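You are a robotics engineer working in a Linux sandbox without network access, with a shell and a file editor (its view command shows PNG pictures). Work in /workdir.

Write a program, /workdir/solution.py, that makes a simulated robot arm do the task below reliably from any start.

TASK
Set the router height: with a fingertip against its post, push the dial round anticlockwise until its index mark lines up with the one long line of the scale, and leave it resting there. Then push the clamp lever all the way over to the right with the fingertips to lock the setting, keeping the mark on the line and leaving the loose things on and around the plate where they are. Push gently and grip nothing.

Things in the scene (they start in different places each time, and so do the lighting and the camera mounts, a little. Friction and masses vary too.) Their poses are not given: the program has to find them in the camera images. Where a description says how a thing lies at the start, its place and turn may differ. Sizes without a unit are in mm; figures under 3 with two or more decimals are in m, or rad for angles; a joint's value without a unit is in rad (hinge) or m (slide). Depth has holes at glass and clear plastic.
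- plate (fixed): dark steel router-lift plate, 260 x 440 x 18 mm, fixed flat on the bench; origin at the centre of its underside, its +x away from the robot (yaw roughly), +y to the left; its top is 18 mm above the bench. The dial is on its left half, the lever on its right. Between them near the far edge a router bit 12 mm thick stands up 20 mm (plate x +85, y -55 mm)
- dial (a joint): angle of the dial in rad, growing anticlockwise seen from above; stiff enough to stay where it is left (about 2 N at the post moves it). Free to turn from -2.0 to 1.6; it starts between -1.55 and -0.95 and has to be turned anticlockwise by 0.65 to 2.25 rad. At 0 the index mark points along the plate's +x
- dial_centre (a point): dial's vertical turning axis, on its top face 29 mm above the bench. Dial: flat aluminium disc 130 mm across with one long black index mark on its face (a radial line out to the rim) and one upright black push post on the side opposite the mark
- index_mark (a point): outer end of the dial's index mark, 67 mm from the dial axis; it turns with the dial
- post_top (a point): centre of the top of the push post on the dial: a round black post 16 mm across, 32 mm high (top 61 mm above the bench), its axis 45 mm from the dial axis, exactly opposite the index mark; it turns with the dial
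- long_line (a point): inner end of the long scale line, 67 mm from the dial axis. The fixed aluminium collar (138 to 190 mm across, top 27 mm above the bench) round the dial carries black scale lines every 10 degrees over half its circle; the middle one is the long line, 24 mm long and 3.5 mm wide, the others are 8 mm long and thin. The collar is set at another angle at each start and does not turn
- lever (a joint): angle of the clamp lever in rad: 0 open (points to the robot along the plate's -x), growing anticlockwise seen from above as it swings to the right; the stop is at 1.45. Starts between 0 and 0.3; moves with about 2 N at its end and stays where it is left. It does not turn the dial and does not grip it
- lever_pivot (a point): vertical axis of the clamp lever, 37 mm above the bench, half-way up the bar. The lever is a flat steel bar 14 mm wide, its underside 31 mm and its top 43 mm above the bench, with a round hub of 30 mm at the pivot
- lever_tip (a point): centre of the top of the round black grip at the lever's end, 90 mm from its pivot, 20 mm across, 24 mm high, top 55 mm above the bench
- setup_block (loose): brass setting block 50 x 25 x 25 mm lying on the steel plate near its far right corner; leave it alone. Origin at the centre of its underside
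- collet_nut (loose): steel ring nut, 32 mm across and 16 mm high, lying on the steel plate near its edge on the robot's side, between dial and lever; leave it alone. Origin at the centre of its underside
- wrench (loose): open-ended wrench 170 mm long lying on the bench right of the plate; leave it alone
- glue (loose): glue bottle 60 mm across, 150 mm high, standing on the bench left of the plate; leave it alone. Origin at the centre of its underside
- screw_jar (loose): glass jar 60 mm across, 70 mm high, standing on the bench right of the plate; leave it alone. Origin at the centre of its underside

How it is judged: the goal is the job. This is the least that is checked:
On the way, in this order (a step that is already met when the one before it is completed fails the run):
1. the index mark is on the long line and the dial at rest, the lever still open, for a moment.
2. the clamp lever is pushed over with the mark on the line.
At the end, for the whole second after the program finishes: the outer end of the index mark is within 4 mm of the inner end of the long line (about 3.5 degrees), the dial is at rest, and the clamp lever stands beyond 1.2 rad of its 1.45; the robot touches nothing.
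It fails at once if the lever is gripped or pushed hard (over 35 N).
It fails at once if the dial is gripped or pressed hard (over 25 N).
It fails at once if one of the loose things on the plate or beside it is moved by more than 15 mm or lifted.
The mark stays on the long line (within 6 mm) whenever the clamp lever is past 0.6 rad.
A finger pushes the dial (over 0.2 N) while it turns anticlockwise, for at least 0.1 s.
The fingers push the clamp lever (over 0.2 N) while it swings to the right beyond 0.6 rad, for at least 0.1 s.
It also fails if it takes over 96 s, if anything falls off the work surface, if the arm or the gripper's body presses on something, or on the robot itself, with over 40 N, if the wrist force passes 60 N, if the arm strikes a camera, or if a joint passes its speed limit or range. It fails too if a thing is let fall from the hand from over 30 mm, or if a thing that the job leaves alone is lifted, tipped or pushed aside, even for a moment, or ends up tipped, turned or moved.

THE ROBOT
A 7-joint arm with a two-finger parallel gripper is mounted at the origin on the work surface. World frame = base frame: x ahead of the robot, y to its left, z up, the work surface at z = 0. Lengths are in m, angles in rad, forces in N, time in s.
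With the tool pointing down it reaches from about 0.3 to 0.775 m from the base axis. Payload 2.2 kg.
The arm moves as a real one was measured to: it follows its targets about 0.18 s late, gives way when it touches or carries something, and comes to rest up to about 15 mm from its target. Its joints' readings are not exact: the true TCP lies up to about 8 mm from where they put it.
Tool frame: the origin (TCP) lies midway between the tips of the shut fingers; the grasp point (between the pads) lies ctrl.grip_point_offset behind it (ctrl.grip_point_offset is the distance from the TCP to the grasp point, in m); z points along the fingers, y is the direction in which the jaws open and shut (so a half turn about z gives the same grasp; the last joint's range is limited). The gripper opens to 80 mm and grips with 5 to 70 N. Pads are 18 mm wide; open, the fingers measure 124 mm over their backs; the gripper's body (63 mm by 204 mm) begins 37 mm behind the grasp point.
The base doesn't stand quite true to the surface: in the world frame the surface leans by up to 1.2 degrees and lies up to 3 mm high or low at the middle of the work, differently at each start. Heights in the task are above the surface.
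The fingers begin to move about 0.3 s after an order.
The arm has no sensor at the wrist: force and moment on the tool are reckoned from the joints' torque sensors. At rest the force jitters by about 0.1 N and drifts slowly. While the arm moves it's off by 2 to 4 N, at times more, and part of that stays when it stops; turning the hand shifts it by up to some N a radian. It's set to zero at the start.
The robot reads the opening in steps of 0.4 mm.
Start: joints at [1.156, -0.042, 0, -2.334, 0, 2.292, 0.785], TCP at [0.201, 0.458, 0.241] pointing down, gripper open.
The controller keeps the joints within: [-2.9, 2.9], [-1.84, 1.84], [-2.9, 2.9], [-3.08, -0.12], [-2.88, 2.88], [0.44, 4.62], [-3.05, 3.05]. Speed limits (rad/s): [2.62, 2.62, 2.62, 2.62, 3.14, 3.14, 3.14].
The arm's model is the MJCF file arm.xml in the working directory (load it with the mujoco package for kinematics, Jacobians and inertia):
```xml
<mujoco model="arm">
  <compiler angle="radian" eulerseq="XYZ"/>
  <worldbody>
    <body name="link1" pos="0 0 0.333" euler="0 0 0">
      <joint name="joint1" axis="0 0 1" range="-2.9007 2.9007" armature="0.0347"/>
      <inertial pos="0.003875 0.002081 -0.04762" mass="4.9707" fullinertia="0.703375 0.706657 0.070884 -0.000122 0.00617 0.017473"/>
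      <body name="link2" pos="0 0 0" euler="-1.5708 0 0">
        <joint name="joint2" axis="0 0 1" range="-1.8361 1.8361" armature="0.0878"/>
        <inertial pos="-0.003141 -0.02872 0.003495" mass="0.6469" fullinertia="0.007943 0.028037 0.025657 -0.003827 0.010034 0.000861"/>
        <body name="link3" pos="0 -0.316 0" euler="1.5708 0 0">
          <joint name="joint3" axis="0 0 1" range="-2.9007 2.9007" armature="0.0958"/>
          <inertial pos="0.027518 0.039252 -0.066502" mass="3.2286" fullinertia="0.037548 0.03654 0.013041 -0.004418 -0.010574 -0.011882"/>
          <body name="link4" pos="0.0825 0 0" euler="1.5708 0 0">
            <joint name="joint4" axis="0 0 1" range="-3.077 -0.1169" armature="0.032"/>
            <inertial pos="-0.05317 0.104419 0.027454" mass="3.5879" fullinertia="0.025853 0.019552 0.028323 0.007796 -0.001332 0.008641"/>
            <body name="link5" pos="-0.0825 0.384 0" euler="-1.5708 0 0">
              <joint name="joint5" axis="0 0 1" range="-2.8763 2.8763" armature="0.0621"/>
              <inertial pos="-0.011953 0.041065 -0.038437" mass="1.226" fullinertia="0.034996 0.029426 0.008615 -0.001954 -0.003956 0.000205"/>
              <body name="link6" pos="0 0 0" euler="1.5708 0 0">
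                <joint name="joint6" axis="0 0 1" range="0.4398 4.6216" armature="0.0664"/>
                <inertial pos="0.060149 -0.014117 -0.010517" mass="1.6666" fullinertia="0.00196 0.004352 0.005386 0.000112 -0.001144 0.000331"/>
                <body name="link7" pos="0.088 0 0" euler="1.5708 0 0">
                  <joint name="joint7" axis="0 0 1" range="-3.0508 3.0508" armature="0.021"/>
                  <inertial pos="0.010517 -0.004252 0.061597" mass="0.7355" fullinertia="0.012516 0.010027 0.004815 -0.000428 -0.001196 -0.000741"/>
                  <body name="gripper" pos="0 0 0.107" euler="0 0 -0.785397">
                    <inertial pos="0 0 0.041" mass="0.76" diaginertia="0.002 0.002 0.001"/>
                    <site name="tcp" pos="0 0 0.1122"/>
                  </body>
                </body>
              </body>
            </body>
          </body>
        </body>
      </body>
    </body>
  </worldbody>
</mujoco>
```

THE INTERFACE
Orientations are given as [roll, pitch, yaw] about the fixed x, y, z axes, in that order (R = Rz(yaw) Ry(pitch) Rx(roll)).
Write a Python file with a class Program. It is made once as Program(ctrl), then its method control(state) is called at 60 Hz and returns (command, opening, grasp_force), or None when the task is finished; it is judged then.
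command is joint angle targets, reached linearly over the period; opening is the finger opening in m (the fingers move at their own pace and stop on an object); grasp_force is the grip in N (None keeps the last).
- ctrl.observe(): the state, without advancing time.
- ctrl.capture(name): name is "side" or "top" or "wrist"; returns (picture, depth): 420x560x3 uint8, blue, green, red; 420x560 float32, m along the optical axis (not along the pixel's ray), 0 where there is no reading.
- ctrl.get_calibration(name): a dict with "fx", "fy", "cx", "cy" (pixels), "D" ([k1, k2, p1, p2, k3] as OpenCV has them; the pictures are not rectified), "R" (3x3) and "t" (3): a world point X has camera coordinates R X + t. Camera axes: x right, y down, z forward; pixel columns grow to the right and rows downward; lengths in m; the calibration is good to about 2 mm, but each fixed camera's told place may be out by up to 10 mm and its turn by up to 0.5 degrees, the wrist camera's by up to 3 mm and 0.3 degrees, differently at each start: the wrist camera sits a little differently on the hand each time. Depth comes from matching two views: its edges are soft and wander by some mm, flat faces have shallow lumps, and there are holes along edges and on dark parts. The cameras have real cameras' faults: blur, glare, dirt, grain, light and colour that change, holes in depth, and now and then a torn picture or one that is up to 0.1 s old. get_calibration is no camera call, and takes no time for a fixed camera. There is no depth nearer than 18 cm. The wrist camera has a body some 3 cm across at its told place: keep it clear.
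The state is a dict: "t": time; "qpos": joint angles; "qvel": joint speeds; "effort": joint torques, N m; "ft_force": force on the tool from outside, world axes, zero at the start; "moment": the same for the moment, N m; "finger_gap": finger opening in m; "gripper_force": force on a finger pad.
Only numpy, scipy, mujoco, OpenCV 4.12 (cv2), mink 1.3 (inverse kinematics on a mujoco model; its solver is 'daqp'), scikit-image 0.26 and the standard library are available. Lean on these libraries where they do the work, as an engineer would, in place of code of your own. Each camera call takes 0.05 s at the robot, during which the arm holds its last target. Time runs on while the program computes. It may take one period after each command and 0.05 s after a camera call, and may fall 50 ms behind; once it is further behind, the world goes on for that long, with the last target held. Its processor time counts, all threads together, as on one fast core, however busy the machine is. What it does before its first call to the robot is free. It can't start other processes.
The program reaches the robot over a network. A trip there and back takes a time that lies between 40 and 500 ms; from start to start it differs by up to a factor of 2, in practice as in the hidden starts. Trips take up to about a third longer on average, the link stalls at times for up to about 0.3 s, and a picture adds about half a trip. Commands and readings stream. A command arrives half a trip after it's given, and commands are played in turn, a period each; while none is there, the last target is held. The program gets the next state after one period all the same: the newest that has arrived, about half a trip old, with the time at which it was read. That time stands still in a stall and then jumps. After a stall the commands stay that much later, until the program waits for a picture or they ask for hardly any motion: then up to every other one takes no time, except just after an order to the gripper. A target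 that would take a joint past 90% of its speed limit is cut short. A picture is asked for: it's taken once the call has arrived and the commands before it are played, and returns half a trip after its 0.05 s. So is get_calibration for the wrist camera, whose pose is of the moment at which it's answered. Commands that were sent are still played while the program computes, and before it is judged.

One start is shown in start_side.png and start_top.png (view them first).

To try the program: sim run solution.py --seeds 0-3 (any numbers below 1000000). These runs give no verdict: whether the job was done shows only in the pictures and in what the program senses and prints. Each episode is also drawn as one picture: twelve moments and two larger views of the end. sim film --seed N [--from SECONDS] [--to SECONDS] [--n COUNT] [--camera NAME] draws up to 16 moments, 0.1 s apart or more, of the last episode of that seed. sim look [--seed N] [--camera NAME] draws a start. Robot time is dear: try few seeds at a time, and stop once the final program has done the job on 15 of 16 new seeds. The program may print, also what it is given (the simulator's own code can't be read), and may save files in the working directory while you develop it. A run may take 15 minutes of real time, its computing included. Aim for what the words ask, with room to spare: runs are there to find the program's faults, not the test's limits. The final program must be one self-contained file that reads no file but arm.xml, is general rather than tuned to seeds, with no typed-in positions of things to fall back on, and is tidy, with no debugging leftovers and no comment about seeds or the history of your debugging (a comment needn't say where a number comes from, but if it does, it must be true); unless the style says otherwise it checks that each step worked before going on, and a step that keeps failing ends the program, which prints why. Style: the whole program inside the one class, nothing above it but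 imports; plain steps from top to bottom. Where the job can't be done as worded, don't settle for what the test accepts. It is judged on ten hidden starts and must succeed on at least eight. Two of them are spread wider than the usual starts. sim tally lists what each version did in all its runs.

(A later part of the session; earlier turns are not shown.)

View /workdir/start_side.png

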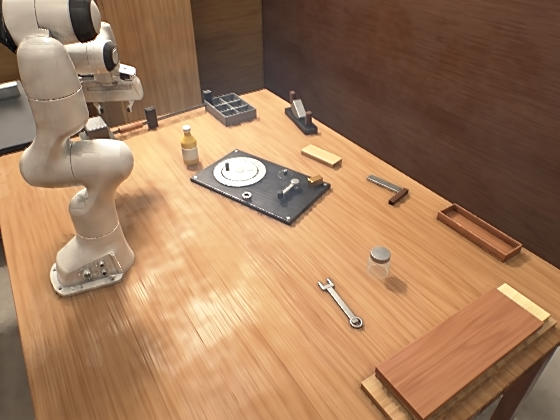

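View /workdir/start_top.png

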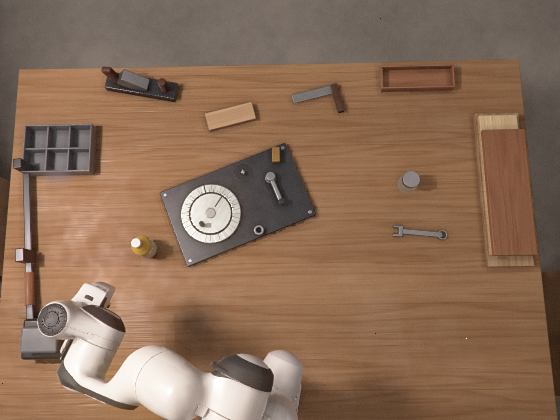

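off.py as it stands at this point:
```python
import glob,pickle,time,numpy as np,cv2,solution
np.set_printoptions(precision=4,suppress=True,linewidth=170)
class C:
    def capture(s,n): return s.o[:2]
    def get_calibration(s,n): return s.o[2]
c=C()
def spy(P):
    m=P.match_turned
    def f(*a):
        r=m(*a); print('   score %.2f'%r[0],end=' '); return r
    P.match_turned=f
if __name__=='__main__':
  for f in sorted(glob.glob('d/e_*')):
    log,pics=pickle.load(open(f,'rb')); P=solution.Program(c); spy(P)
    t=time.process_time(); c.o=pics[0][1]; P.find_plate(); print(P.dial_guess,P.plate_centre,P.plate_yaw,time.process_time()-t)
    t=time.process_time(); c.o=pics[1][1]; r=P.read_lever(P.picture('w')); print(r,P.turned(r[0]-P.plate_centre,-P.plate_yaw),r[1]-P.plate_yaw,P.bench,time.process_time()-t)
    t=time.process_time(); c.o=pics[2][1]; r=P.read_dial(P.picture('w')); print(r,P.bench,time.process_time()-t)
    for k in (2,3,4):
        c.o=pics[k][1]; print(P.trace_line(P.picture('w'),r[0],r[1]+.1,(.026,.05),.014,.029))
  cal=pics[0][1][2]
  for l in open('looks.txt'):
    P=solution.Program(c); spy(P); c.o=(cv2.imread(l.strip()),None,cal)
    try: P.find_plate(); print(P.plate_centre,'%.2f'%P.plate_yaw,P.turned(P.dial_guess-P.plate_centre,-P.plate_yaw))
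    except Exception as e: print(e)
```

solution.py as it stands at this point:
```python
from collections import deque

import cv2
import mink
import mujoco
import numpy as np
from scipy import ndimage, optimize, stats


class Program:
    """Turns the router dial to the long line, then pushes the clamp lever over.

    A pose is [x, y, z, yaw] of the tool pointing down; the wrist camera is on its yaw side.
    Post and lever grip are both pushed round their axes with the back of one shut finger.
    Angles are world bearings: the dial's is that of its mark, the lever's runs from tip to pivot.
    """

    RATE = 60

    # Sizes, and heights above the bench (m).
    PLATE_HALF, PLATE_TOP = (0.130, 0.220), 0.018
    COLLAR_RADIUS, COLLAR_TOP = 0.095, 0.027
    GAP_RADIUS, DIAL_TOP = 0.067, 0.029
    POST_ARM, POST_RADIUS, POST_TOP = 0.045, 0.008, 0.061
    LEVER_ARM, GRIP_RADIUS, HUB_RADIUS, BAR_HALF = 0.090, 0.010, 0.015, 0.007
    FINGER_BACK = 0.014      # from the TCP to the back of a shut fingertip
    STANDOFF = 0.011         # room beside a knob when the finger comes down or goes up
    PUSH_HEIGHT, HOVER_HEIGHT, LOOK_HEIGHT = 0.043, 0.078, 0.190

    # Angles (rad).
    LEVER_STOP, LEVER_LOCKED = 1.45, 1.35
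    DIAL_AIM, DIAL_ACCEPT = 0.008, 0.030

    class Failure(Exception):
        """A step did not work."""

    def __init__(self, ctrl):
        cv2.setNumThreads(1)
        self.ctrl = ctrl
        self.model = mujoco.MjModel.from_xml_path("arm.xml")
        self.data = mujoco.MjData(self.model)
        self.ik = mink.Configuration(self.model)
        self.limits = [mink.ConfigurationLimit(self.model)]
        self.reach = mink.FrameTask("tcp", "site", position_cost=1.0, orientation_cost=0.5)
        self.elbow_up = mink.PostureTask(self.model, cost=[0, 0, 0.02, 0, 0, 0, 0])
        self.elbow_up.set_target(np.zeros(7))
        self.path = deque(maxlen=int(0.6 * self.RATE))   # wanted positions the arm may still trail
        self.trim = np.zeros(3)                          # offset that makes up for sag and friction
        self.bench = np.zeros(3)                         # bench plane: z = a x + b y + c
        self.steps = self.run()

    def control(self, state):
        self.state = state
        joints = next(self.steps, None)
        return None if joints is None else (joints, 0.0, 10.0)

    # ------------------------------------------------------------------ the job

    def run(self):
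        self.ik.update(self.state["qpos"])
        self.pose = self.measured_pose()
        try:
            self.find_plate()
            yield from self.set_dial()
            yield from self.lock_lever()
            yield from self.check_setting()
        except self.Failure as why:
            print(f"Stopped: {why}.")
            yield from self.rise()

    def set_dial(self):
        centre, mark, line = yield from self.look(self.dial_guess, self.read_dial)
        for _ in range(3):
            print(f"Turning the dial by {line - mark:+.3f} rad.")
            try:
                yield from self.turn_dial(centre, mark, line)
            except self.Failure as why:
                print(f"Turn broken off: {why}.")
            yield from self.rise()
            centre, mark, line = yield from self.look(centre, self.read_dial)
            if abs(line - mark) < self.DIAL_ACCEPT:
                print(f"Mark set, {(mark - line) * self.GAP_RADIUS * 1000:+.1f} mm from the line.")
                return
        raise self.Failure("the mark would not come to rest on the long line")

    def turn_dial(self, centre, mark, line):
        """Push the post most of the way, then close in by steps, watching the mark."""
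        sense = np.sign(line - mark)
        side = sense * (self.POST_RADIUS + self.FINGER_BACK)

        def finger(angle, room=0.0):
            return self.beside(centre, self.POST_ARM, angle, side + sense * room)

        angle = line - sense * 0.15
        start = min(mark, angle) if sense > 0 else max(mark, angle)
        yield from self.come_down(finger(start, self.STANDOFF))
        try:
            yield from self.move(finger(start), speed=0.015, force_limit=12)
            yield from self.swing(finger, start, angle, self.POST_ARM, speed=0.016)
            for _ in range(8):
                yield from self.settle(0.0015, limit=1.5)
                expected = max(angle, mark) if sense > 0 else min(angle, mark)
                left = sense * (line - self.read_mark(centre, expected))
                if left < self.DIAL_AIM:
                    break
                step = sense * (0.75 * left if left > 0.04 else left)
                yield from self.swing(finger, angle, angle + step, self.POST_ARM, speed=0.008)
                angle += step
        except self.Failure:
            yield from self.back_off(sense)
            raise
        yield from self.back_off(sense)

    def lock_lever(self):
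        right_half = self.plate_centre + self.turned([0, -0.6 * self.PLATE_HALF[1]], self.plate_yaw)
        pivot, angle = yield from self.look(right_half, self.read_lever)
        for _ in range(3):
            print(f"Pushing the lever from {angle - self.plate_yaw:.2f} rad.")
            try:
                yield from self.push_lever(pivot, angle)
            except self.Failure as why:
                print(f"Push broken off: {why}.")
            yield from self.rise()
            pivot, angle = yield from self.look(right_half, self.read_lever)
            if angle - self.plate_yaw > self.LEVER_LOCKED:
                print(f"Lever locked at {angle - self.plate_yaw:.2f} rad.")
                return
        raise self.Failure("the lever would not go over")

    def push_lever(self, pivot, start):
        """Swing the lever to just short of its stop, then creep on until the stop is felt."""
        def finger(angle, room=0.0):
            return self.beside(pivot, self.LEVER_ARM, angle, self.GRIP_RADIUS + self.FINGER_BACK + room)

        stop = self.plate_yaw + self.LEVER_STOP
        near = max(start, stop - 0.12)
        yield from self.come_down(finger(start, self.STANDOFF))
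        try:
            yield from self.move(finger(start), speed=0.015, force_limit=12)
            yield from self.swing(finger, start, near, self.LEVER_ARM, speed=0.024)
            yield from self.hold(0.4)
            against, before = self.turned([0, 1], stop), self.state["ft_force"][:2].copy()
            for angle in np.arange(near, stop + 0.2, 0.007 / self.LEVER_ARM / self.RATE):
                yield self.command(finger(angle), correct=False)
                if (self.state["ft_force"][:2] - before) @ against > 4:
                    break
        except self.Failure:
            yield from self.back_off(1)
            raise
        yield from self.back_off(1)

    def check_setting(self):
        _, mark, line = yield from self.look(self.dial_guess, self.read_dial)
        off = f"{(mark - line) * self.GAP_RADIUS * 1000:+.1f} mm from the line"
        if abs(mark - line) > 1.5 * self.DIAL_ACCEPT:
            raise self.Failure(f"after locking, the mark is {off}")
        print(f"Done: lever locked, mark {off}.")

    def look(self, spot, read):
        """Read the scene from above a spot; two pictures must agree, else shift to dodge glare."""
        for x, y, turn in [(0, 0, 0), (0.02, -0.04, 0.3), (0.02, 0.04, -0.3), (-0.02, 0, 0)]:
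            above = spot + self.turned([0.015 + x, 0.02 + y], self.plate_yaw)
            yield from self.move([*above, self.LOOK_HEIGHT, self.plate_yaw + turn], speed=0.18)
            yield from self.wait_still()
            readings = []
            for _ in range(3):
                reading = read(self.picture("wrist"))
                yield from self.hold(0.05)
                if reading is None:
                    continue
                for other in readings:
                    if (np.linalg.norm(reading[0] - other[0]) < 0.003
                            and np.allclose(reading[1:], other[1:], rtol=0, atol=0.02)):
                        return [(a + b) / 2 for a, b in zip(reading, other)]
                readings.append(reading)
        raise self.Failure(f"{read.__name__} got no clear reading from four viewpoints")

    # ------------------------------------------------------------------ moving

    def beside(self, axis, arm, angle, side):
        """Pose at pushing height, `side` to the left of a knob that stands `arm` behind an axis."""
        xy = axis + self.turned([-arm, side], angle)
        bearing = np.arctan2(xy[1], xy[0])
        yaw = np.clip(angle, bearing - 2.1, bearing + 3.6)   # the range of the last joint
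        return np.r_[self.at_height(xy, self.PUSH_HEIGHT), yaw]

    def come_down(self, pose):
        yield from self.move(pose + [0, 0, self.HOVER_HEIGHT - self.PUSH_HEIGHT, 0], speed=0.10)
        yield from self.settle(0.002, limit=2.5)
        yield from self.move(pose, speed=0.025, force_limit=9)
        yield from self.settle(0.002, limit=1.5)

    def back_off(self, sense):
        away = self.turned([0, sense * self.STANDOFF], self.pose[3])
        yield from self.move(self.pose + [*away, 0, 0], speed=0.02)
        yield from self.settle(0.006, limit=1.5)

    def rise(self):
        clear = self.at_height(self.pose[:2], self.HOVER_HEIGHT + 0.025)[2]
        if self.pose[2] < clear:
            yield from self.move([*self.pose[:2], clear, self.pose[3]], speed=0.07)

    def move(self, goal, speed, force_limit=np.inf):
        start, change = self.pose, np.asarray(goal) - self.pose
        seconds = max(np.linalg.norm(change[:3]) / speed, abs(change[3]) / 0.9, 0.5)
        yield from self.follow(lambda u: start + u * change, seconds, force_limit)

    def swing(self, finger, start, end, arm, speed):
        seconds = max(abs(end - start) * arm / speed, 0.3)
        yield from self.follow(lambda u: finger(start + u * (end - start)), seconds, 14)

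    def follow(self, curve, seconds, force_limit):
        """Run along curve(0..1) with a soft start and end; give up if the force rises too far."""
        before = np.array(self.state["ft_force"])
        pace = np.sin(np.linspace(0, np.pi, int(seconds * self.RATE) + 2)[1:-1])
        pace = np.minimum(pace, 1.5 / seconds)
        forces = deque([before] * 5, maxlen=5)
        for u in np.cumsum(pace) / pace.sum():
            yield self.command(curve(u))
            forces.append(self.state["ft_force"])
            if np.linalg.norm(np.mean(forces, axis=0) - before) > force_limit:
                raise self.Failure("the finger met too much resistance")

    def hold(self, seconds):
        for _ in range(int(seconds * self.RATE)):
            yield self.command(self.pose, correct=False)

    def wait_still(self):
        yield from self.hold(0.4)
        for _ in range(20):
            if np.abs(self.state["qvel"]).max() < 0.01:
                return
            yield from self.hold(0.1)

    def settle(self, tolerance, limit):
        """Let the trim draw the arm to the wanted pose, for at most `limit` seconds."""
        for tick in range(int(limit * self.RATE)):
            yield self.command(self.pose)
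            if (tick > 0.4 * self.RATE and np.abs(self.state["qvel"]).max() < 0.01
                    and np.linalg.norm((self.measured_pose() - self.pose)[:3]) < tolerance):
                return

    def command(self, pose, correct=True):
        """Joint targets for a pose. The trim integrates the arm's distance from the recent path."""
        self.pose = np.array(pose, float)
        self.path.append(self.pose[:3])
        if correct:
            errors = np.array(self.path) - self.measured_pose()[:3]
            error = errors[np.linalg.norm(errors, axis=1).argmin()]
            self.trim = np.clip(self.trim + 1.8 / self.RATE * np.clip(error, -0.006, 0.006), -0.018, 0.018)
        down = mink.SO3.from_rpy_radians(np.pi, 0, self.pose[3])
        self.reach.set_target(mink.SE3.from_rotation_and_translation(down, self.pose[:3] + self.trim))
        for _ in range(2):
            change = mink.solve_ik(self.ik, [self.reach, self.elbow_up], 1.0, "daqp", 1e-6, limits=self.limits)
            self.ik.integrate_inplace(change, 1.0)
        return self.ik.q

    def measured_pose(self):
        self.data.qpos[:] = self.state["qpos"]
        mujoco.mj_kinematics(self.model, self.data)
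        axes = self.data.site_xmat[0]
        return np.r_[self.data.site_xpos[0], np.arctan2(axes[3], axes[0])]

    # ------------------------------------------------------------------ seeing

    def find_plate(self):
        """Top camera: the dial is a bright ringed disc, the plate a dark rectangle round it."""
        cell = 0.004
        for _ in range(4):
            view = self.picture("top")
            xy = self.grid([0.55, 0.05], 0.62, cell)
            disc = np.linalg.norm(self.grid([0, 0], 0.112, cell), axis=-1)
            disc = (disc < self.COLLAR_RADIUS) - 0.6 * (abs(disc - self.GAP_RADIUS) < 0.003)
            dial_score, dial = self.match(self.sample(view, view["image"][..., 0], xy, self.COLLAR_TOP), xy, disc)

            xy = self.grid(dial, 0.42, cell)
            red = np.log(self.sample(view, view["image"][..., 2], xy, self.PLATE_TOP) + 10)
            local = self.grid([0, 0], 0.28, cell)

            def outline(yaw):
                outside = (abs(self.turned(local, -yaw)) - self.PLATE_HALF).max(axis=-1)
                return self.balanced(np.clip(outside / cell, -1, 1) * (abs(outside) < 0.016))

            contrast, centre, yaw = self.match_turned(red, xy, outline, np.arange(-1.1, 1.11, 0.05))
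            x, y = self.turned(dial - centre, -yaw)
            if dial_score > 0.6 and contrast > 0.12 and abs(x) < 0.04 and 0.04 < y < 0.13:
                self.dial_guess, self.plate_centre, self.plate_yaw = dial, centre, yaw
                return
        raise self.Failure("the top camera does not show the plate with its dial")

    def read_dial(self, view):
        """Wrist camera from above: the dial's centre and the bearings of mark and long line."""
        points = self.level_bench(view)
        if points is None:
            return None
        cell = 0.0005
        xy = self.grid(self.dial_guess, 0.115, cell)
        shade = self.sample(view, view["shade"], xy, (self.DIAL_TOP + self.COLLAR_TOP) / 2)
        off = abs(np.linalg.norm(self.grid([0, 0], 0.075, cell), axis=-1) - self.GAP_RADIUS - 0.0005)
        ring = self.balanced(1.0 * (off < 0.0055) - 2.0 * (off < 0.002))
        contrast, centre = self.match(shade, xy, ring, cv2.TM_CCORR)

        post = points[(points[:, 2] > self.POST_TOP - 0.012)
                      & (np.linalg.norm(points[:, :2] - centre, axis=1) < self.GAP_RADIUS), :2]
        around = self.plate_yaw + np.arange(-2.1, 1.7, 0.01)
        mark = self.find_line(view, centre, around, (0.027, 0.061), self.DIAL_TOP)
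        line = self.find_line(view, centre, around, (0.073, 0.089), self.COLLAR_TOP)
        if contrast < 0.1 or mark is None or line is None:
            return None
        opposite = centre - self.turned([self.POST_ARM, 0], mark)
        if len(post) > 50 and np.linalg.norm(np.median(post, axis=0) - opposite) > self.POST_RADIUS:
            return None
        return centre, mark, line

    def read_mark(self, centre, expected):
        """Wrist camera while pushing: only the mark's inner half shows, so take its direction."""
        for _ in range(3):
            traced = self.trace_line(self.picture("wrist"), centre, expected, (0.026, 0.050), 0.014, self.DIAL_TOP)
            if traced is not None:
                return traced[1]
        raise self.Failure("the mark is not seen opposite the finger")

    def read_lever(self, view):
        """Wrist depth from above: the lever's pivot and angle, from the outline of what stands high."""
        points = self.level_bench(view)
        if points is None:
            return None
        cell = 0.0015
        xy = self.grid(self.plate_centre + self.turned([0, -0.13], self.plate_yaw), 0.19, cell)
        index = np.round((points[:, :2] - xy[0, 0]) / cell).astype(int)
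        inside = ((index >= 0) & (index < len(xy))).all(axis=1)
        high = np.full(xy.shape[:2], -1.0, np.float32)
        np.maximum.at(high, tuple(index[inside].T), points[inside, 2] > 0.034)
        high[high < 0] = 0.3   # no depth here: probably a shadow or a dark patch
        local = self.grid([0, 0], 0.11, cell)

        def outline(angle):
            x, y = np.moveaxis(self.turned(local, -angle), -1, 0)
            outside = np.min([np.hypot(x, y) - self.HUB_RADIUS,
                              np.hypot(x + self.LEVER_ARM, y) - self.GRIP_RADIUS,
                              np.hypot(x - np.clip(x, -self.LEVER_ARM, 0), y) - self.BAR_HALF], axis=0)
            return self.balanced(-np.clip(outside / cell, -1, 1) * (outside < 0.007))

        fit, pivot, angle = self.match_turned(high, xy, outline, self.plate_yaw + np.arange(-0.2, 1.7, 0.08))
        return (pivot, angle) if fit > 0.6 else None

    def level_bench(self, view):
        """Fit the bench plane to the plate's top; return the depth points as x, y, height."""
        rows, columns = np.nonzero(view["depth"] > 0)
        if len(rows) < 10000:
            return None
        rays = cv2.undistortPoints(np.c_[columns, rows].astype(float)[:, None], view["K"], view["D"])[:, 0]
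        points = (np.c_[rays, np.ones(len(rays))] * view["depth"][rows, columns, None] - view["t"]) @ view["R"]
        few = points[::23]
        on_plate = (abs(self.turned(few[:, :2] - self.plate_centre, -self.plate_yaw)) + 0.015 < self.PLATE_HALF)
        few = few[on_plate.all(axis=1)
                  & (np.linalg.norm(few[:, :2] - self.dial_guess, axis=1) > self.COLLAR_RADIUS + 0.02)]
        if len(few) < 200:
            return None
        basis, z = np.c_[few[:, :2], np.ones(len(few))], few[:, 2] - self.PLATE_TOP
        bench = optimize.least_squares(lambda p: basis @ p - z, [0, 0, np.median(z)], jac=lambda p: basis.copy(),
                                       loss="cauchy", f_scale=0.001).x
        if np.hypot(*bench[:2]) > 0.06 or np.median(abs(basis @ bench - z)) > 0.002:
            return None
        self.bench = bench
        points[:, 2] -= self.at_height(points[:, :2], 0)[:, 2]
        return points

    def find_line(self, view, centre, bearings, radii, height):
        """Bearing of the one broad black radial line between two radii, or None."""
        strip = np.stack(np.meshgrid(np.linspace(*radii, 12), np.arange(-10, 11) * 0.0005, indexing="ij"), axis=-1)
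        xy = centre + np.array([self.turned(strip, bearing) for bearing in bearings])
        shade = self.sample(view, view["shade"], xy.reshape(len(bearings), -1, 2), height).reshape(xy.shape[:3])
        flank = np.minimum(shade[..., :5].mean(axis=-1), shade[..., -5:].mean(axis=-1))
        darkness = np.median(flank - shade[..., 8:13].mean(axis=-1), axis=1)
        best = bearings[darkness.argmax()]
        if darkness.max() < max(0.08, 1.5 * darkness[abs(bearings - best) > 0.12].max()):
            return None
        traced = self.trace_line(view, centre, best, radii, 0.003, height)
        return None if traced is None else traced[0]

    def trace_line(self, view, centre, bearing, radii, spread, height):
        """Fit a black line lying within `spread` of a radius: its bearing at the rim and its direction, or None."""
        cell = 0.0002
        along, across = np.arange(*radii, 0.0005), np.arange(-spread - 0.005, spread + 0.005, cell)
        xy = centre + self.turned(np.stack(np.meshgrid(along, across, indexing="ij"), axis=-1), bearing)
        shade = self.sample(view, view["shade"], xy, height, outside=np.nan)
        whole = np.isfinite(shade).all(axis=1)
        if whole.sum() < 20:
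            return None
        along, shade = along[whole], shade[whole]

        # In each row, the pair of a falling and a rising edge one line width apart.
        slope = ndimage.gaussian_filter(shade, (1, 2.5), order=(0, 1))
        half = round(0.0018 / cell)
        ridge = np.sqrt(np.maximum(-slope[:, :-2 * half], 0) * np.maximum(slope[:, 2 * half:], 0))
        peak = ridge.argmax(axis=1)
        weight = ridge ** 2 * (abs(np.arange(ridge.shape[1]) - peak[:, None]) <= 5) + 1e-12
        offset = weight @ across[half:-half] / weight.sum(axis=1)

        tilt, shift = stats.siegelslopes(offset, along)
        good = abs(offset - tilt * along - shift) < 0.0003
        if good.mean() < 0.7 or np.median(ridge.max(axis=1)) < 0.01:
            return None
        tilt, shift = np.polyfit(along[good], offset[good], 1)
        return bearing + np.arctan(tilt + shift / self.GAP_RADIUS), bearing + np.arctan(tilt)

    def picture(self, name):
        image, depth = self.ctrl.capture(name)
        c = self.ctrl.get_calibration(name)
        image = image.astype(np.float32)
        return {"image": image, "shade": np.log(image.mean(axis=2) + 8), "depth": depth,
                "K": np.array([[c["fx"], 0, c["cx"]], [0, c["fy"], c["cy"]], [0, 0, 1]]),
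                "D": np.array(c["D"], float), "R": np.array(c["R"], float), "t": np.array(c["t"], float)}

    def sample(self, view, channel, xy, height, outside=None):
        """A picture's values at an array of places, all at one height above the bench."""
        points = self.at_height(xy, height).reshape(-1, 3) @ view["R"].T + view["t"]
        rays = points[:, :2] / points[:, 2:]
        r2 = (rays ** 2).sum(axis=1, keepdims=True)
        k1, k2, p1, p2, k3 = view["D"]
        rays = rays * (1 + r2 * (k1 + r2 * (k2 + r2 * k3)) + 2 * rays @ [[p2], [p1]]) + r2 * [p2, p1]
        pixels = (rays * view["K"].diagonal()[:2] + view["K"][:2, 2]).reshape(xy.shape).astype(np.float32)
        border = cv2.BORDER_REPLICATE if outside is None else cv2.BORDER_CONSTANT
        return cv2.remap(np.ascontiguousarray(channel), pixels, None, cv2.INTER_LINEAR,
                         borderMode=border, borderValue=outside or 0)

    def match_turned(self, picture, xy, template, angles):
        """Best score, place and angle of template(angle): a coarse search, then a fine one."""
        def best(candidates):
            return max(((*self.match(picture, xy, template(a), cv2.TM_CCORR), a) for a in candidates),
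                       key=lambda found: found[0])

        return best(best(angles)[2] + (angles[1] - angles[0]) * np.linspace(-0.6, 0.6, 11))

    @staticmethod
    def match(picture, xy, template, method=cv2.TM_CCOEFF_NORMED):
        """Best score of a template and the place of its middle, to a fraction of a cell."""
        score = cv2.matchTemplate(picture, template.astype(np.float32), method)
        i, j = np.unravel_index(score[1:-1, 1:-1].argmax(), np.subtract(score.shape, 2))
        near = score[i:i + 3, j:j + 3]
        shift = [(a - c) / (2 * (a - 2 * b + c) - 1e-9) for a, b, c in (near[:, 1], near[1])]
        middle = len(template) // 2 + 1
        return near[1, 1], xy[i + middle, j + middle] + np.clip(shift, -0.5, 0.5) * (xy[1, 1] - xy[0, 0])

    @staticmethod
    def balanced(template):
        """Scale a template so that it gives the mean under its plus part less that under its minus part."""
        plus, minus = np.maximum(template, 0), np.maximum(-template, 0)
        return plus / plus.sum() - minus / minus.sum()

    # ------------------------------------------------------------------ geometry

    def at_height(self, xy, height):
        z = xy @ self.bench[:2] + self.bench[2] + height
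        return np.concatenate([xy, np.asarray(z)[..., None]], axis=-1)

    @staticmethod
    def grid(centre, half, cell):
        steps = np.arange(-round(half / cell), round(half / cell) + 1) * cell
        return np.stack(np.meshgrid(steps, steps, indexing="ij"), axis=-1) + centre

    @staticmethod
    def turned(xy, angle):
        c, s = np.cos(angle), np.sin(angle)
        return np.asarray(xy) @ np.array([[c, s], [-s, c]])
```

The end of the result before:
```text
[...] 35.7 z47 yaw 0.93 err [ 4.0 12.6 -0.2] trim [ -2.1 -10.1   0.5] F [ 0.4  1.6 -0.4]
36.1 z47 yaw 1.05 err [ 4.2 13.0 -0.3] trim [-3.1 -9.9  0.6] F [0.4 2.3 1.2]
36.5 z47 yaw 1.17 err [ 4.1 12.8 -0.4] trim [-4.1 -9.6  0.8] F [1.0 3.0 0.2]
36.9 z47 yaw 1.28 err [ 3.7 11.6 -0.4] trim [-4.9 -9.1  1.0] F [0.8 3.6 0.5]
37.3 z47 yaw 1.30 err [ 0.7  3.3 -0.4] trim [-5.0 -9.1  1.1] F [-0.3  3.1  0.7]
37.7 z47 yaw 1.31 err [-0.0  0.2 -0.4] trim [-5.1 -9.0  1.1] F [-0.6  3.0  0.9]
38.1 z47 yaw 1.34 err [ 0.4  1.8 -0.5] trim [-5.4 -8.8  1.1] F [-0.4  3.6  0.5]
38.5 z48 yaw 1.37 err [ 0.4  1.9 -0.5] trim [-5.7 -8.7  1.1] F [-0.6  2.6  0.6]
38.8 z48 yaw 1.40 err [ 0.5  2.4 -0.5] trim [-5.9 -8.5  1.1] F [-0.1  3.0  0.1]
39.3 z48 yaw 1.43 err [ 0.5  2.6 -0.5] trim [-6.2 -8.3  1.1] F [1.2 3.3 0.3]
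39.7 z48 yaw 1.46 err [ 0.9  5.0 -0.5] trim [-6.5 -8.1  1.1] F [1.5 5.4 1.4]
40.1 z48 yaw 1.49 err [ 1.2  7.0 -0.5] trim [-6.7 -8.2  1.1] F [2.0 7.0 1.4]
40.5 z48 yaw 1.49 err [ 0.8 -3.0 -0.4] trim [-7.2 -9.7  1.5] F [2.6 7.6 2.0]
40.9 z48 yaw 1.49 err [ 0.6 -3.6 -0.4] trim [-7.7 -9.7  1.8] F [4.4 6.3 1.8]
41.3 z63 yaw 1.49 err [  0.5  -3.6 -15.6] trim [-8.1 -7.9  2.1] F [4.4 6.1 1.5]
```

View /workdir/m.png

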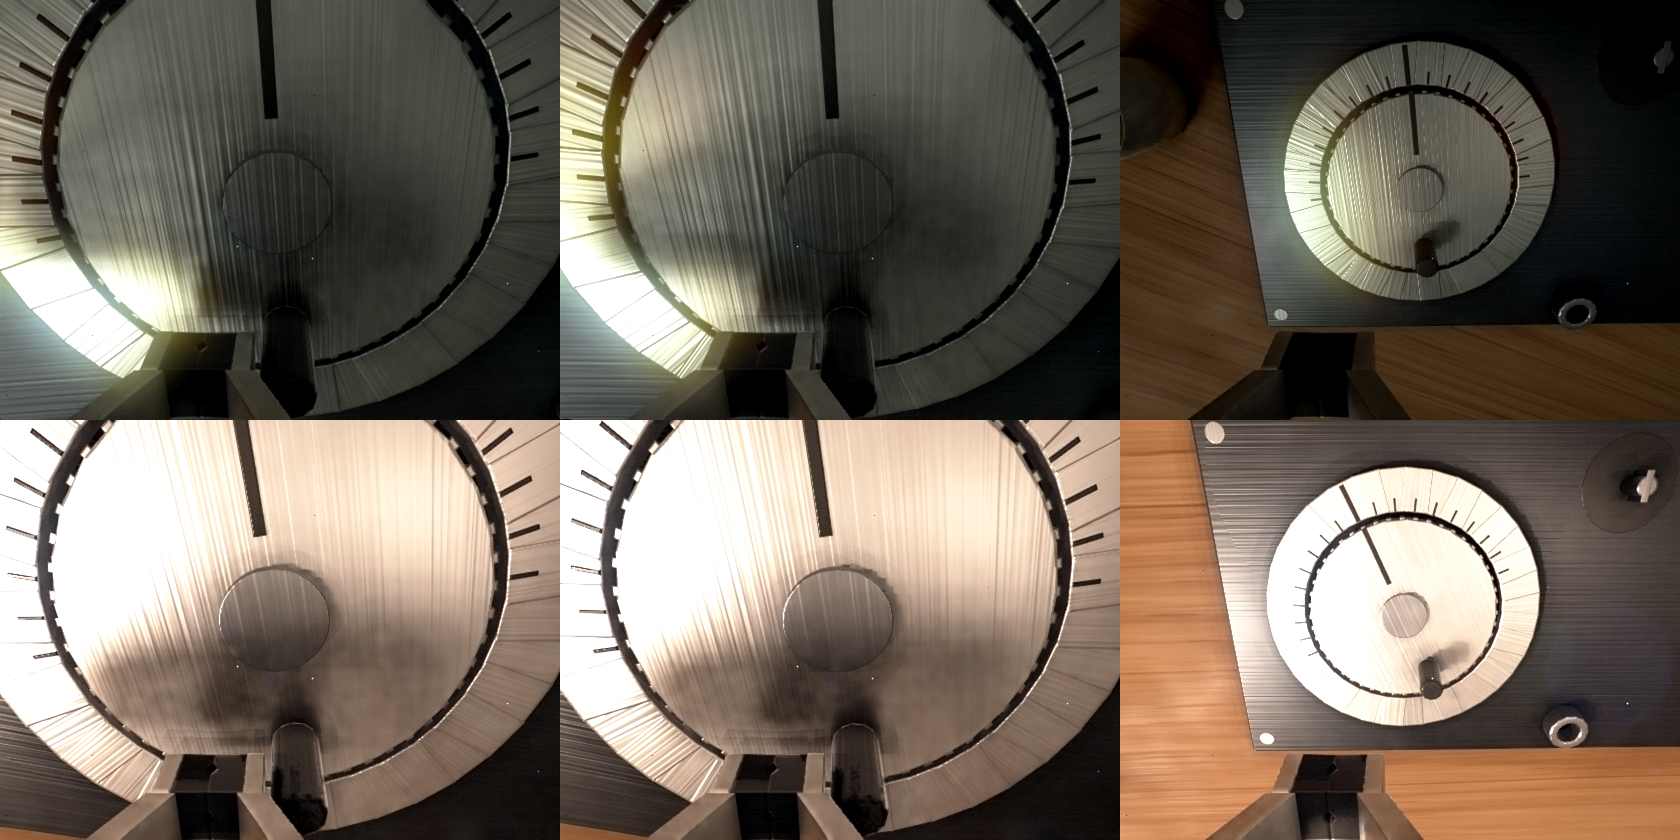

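```bash
cd /workdir; cat > e.py <<'E'
import glob,pickle,cv2,numpy as np,sys,solution
np.set_printoptions(precision=4,suppress=True,linewidth=170)
for f in sorted(glob.glob('d/r_*'))[int(sys.argv[1]):]:
  log,pics,yaw,pc,dg=pickle.load(open(f,'rb')); print(f)
  P=solution.Program(None);P.plate_yaw,P.plate_centre,P.dial_guess=yaw,pc,dg
  for t,b,v in pics[1:]:
    v['shade']=np.log(v['image'].astype('f4').mean(2)+8); C=-v['R'].T@v['t']
    if C[2]>.2:
      if np.linalg.norm(C[:2]-dg)>.15: continue
      c,m,l=P.read_dial(v)
      print('%.1f'%t,'high',np.array([m,l]),'markdir',np.array(P.trace_line(v,c,m,(.027,.061),.003,.029)),'line',np.array(P.trace_line(v,c,l,(.072,.089),.003,.027)),P.bench)
    else:
      r=P.trace_line(v,c,l-.05,(.026,.05),.014,.029)
      # ticks
      bs=l+np.arange(-1.66,1.66,.002); xy=c+np.array([P.turned(np.c_[np.linspace(.071,.076,8),np.zeros(8)],b) for b in bs])
      s=P.sample(v,v['shade'],xy,.027,np.nan).mean(1); out=[]
      for k in (-9,-8,-7,7,8,9):
        w=abs(bs-l-k*np.pi/18)<.07
        if np.isfinite(s[w]).all(): out.append(bs[w][solution.ndimage.gaussian_filter1d(s[w],3).argmin()]-l-k*np.pi/18)
      print('%.1f'%t,'low',np.array(r),np.array(out))
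E
OMP_NUM_THREADS=1 python e.py 0
```

```text
d/r_1799222769558438716.pkl
2.8 high [-0.7621  0.5625] markdir [-0.7621 -0.7553] line [0.5627 0.5749] [0.0005 0.0038 0.0026]
3.4 high [-0.7616  0.5633] markdir [-0.7616 -0.7539] line [0.5631 0.5739] [0.0002 0.0036 0.0028]
11.9 low [0.4872 0.4581] [-0.0092 -0.0037  0.0017  0.0463  0.0417  0.0372]
13.0 low [0.57   0.5392] [-0.0112 -0.0077 -0.0003  0.0483  0.0477  0.0412]
14.0 low [0.5884 0.557 ] [-0.0132 -0.0077 -0.0023  0.0503  0.0477  0.0432]
18.0 high [0.5457 0.5639] markdir [0.5457 0.5563] line [0.5636 0.5747] [0.0007 0.0029 0.0027]
18.4 high [0.5459 0.5636] markdir [0.5459 0.5565] line [0.5636 0.5754] [0.0008 0.0034 0.0025]
41.9 high [0.5454 0.5636] markdir [0.5453 0.5559] line [0.5634 0.574 ] [0.0006 0.0036 0.0026]
42.3 high [0.5456 0.5639] markdir [0.5456 0.5562] line [0.5636 0.5737] [0.0006 0.0035 0.0026]
d/r_1799222777862721756.pkl
4.6 high [-1.2416  0.4114] markdir [-1.2416 -1.2366] line [0.4116 0.4242] [ 0.0171  0.0106 -0.0025]
5.4 high [-1.2414  0.4118] markdir [-1.2414 -1.2362] line [0.4119 0.424 ] [ 0.0176  0.0105 -0.0028]
15.3 low [0.426  0.3976] [-0.0052  0.0003  0.0057  0.0343  0.0337  0.0272]
16.4 low [0.4257 0.3975] [-0.0052  0.0003  0.0057  0.0343  0.0317  0.0272]
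17.5 low [0.4328 0.4045] [-0.0052  0.0003  0.0057  0.0343  0.0317  0.0272]
21.8 high [0.393  0.4121] markdir [0.393  0.3991] line [0.412  0.4224] [ 0.0174  0.01   -0.0026]
22.5 high [0.3929 0.412 ] markdir [0.393  0.3988] line [0.4119 0.4227] [ 0.0174  0.0101 -0.0026]
47.0 high [0.3929 0.4117] markdir [0.3929 0.3991] line [0.4115 0.423 ] [ 0.0168  0.0107 -0.0022]
47.5 high [0.3928 0.4117] markdir [0.3929 0.399 ] line [0.4115 0.4234] [ 0.0172  0.0102 -0.0025]
```

```bash
cd /workdir; cat > f.py <<'E'
import glob,pickle,cv2,numpy as np,sys,solution
np.set_printoptions(precision=4,suppress=True,linewidth=170)
ims=[]
for f in sorted(glob.glob('d/r_*')):
  log,pics,yaw,pc,dg=pickle.load(open(f,'rb'))
  P=solution.Program(None);P.plate_yaw,P.plate_centre,P.dial_guess=yaw,pc,dg
  t,b,v=pics[-1]; v['shade']=np.log(v['image'].astype('f4').mean(2)+8)
  c,m,l=P.read_dial(v)
  xy=c+P.turned(-P.grid([0,0],.1,.00022),l)
  s=P.sample(v,v['shade'],xy,.028); s=cv2.cvtColor(cv2.normalize(s,None,0,255,cv2.NORM_MINMAX).astype('u1'),cv2.COLOR_GRAY2BGR)
  n=len(s)//2
  for r in (.015,.065,.069,.095): cv2.circle(s,(n,n),round(r/.00022),(0,0,255))
  cv2.line(s,(n,0),(n,2*n),(0,255,0));cv2.line(s,(0,n),(2*n,n),(0,255,0))
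  ims.append(s)
cv2.imwrite('m.png',np.hstack(ims))
E
OMP_NUM_THREADS=1 python f.py
```

View /workdir/m.png

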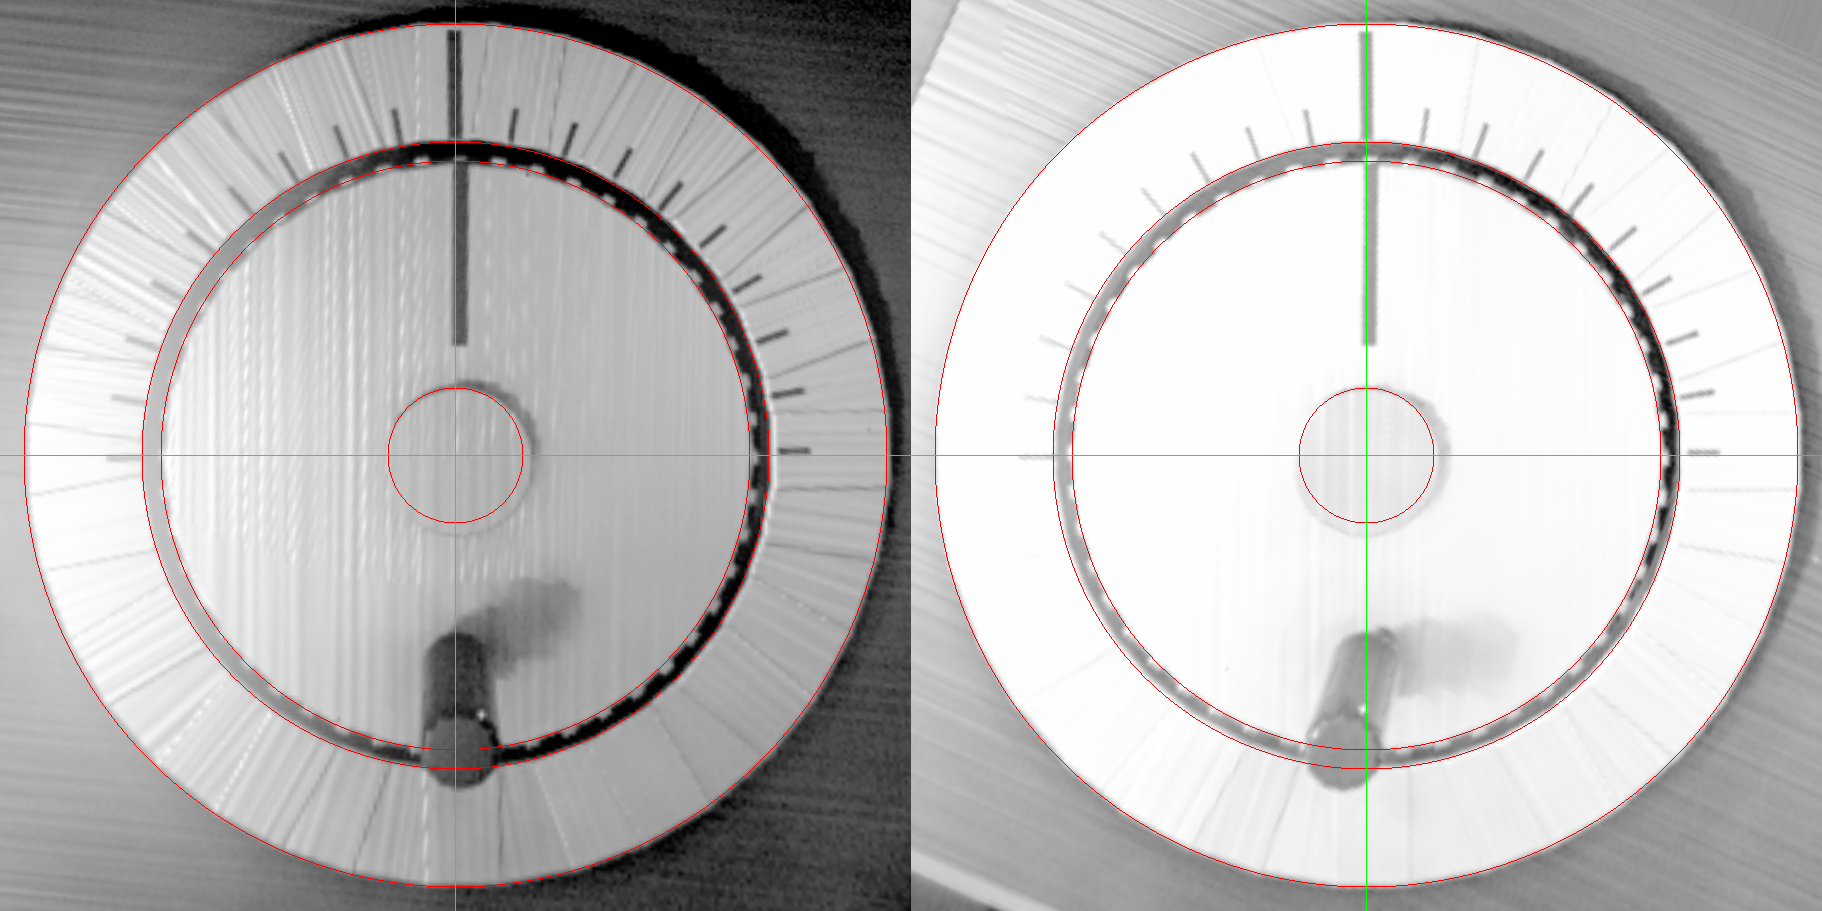

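```bash
cd /workdir; python - <<'E'
s=open('solution.py').read()
def rep(a,b):
    global s
    assert a in s,a
    s=s.replace(a,b)
rep('''        cell = 0.0005
        xy = self.grid(self.dial_guess, 0.115, cell)''','''        cell = 0.001
        xy = self.grid(self.dial_guess, 0.115, cell)''')
rep(" - self.GAP_RADIUS - 0.0005)"," - self.GAP_RADIUS)")
rep('''ring, cv2.TM_CCORR)

''','''ring, cv2.TM_CCORR)
        if contrast < 0.08:
            return None
        centre = self.centre_on_collar(view, centre)

''')
rep("if contrast < 0.1 or mark is None","if mark is None")
rep('''    def read_mark(''','''    def centre_on_collar(self, view, centre):
        """Refine the dial's centre by a circle through the collar's outer edge."""
        rays = np.array([self.turned([1, 0], bearing) for bearing in np.radians(np.arange(0, 360, 2))])
        radii = self.COLLAR_RADIUS + np.arange(-0.0025, 0.004, 0.0001)
        shade = self.sample(view, view["shade"], centre + rays[:, None] * radii[:, None], self.COLLAR_TOP)
        edge = radii[ndimage.gaussian_filter1d(shade, 4, axis=1, order=1).argmin(axis=1)]
        fit = optimize.least_squares(lambda p: rays @ p[:2] + p[2] - edge, [0, 0, self.COLLAR_RADIUS],
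                                     loss="soft_l1", f_scale=0.0003)
        return centre + fit.x[:2]

    def read_mark(''')
rep("line - sense * 0.15","line - sense * 0.3")
rep("DIAL_AIM, DIAL_ACCEPT = 0.008","DIAL_AIM, DIAL_ACCEPT = 0.006")
rep("= 0.043, 0.078","= 0.044, 0.078")
rep('''        yield from self.move(self.pose + [*away, 0, 0], speed=0.02)
        yield from self.settle(0.006, limit=1.5)''','''        yield from self.move([*(self.measured_pose()[:2] + away), *self.pose[2:]], speed=0.025)
        yield from self.settle(0.005, limit=2.0)''')
rep("speed=0.015, force_limit=12","speed=0.015, guarded=True")
rep("speed=0.025, force_limit=9","speed=0.025, guarded=True")
rep("speed, force_limit=np.inf)","speed, guarded=False)")
rep("u * change, seconds, force_limit)","u * change, seconds, guarded)")
rep("seconds, 14)","seconds, guarded=True)")
rep('''seconds, force_limit):
        """Run along curve(0..1) with a soft start and end; give up if the force rises too far."""
        before = np.array(self.state["ft_force"])
''','''seconds, guarded):
        """Run along curve(0..1) with a soft start and end; if guarded, give up when the force jumps."""
''')
rep("deque([before] * 5, maxlen=5)",'deque([self.state["ft_force"]] * 5, maxlen=int(1.5 * self.RATE))')
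rep('''            if np.linalg.norm(np.mean(forces, axis=0) - before) > force_limit:
''','''            recent = np.array(forces)
            if guarded and np.linalg.norm(recent[-5:].mean(axis=0) - recent[:5].mean(axis=0)) > self.FORCE_JUMP:
''')
rep('''
    class Failure''','''
    # Rises in force (N) that mean an obstacle, and the lever's stop.
    FORCE_JUMP, FORCE_STOP = 10.0, 3.5

    class Failure''')
rep("@ against > 4:","@ against > self.FORCE_STOP:")
open('solution.py','w').write(s)
E
OMP_NUM_THREADS=1 python e.py 0 | grep high;OMP_NUM_THREADS=1 python off.py | head -18 | grep -v score; cat solution.py wrap.txt > dev.py; sim run dev.py --seeds 11-13;  sim run dev.py --seeds 27
```

```text
2.8 high [-0.755   0.5768] markdir [-0.7548 -0.7553] line [0.5768 0.5755] [0.0005 0.0038 0.0026]
3.4 high [-0.7545  0.5775] markdir [-0.7544 -0.7537] line [0.5774 0.5736] [0.0002 0.0036 0.0028]
18.0 high [0.5604 0.5784] markdir [0.5604 0.5561] line [0.5784 0.574 ] [0.0007 0.0029 0.0027]
18.4 high [0.5606 0.5782] markdir [0.5605 0.5563] line [0.5782 0.5759] [0.0008 0.0034 0.0025]
41.9 high [0.5592 0.5773] markdir [0.5591 0.5559] line [0.5771 0.5743] [0.0006 0.0036 0.0026]
42.3 high [0.5596 0.5777] markdir [0.5595 0.5561] line [0.5776 0.5736] [0.0006 0.0035 0.0026]
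4.6 high [-1.2364  0.4162] markdir [-1.2365 -1.2369] line [0.416  0.4253] [ 0.0171  0.0106 -0.0025]
5.4 high [-1.2359  0.4164] markdir [-1.2358 -1.2364] line [0.4161 0.4245] [ 0.0176  0.0105 -0.0028]
21.8 high [0.3981 0.4172] markdir [0.3981 0.3989] line [0.417  0.4216] [ 0.0174  0.01   -0.0026]
22.5 high [0.3975 0.4165] markdir [0.3974 0.3986] line [0.4162 0.423 ] [ 0.0174  0.0101 -0.0026]
47.0 high [0.3987 0.4175] markdir [0.3988 0.3991] line [0.4173 0.4229] [ 0.0168  0.0107 -0.0022]
47.5 high [0.3984 0.4173] markdir [0.3984 0.3988] line [0.4171 0.4231] [ 0.0172  0.0102 -0.0025]
(array([0.5453, 0.0219]), np.float64(-1.2352015807312386), np.float64(0.41858041121922657)) [ 0.0173  0.0101 -0.0024] 0.1145184050000001
(np.float64(-1.2352697974512334), np.float64(-1.2348388241890271))
(np.float64(-1.2371626446849926), np.float64(-1.2326478907477623))
(np.float64(-1.2404276735218176), np.float64(-1.2310289690625469))
(array([0.4758, 0.2492]), np.float64(-0.7554385035927413), np.float64(0.5777408840048963)) [0.0002 0.003  0.003 ] 0.12239596500000038
(np.float64(-0.7554269991050969), np.float64(-0.7549643671945447))
(np.float64(-0.7552187771485239), np.float64(-0.752754862777959))
(np.float64(-0.757201236534173), np.float64(-0.752318785918089))
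(array([0.6262, 0.0106]), np.float64(-1.654766872557425), np.float64(-0.514860244610657)) [ 0.0219  0.0056 -0.0098] 0.13539627500000018
(np.float64(-1.6545470936287192), np.float64(-1.6531669739752717))
(np.float64(-1.6642996993959036), np.float64(-1.6516354444313261))
(np.float64(-1.673291820165918), np.float64(-1.6495583713810915))
seed 11: ran (50.37 s, 2.32 s of it while the program computed)
  peaks (forces smoothed over 0.04 s; joint_speed as a share of its limit): {'wrist_N': 5.59, 'joint_speed': 0.46}
  printed:
      4.0 dial [ 0.4891 -0.0282 -1.2155 -0.4068]
      4.4 dial [ 0.4891 -0.0283 -1.2154 -0.4063]
    Turning the dial by +0.809 rad.
      14.8 mark exp,seen [-0.7065 -0.588 ]
      16.9 mark exp,seen [-0.5704 -0.4805]
      17.9 mark exp,seen [-0.5149 -0.4033]
      22.5 dial [ 0.489  -0.0287 -0.401  -0.4063]
      22.9 dial [ 0.489  -0.0287 -0.4015 -0.4067]
    Mark set, +0.4 mm from the line.
      24.9 lever [ 0.4663 -0.2528 -0.05  ]
      25.4 lever [ 0.4663 -0.2526 -0.05  ]
    Pushing the lever from 0.20 rad.
      45.1 lever [ 0.4661 -0.2524  1.2108]
      45.6 lever [ 0.4646 -0.2523  1.2396]
      46.1 lever [ 0.4657 -0.252   1.2204]
    Lever locked at 1.47 rad.
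      48.3 dial [ 0.4891 -0.0282 -0.4018 -0.4055]
      48.6 dial [ 0.4891 -0.0282 -0.4015 -0.4056]
    Done: lever locked, mark +0.3 mm from the line.
seed 12: ran (49.18 s, 1.88 s of it while the program computed)
  peaks (forces smoothed over 0.04 s; joint_speed as a share of its limit): {'wrist_N': 7.2, 'joint_speed': 0.46}
  printed:
      3.5 dial [ 0.5881  0.2239 -1.0807 -0.2515]
      3.9 dial [ 0.5882  0.2238 -1.0798 -0.2509]
    Turning the dial by +0.829 rad.
      14.2 mark exp,seen [-0.5512 -0.5298]
      16.1 mark exp,seen [-0.3423 -0.2727]
      17.0 mark exp,seen [-0.3208 -0.2529]
      21.5 dial [ 0.588   0.2235 -0.2537 -0.2498]
      22.1 dial [ 0.588   0.2236 -0.2553 -0.2513]
    Mark set, -0.3 mm from the line.
      24.1 lever [0.6047 0.0007 0.2076]
      24.6 lever [6.053e-01 6.000e-04 2.076e-01]
    Pushing the lever from 0.29 rad.
      44.1 lever [6.0470e-01 8.0000e-04 1.3788e+00]
      44.6 lever [0.6044 0.0014 1.3884]
    Lever locked at 1.47 rad.
      47.0 dial [ 0.5881  0.2237 -0.2545 -0.2507]
      47.5 dial [ 0.588   0.2237 -0.2552 -0.2513]
    Done: lever locked, mark -0.3 mm from the line.
seed 13: ran (50.05 s, 2.19 s of it while the program computed)
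  peaks (forces smoothed over 0.04 s; joint_speed as a share of its limit): {'wrist_N': 5.59, 'joint_speed': 0.46}
  printed:
      3.3 dial [ 0.4987  0.1787 -0.8626 -0.1553]
      3.8 dial [ 0.4987  0.1787 -0.8621 -0.1548]
    Turning the dial by +0.707 rad.
      13.4 mark exp,seen [-0.4551 -0.3741]
      15.3 mark exp,seen [-0.2907 -0.1689]
      16.3 mark exp,seen [-0.2769 -0.1622]
      17.3 mark exp,seen [-0.2697 -0.1602]
      22.2 dial [ 0.4984  0.1787 -0.1596 -0.1533]
      22.8 dial [ 0.4984  0.1786 -0.1593 -0.1529]
    Mark set, -0.4 mm from the line.
      25.0 lever [ 0.5607 -0.0371  0.4444]
      25.8 lever [ 0.5605 -0.0382  0.4252]
    Pushing the lever from 0.31 rad.
      44.8 lever [ 0.5603 -0.0373  1.5868]
      45.3 lever [ 0.5605 -0.0378  1.5868]
    Lever locked at 1.46 rad.
      47.8 dial [ 0.4987  0.1787 -0.1607 -0.1541]
      48.2 dial [ 0.4987  0.1787 -0.1608 -0.1541]
    Done: lever locked, mark -0.4 mm from the line.
seed 11 drawn, picture: /workdir/pics/film_14_11.png
seed 12 drawn, picture: /workdir/pics/film_14_12.png
seed 13 drawn, picture: /workdir/pics/film_14_13.png
3 run
seed 27: ran (50.75 s, 1.62 s of it while the program computed)
  peaks (forces smoothed over 0.04 s; joint_speed as a share of its limit): {'wrist_N': 7.15, 'joint_speed': 0.46}
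  printed:
      4.4 dial [ 0.5623 -0.0519 -1.9935 -0.7174]
      4.9 dial [ 0.5623 -0.052  -1.9933 -0.7165]
    Turning the dial by +1.276 rad.
      17.1 mark exp,seen [-1.0169 -0.9578]
      19.0 mark exp,seen [-0.8363 -0.7338]
      19.9 mark exp,seen [-0.8193 -0.7106]
      24.6 dial [ 0.5621 -0.0519 -0.7097 -0.7157]
      25.1 dial [ 0.5622 -0.0519 -0.7104 -0.7163]
    Mark set, +0.4 mm from the line.
      27.2 lever [ 0.4592 -0.2507 -0.3128]
      27.7 lever [ 0.4586 -0.2509 -0.3224]
    Pushing the lever from 0.29 rad.
      46.0 lever [ 0.458  -0.2509  0.8488]
      46.5 lever [ 0.4579 -0.2506  0.8488]
    Lever locked at 1.46 rad.
      48.7 dial [ 0.5622 -0.0522 -0.7105 -0.7165]
      49.0 dial [ 0.5622 -0.0522 -0.7102 -0.7163]
    Done: lever locked, mark +0.4 mm from the line.
seed 27 drawn, picture: /workdir/pics/film_15_27.png
1 run
```

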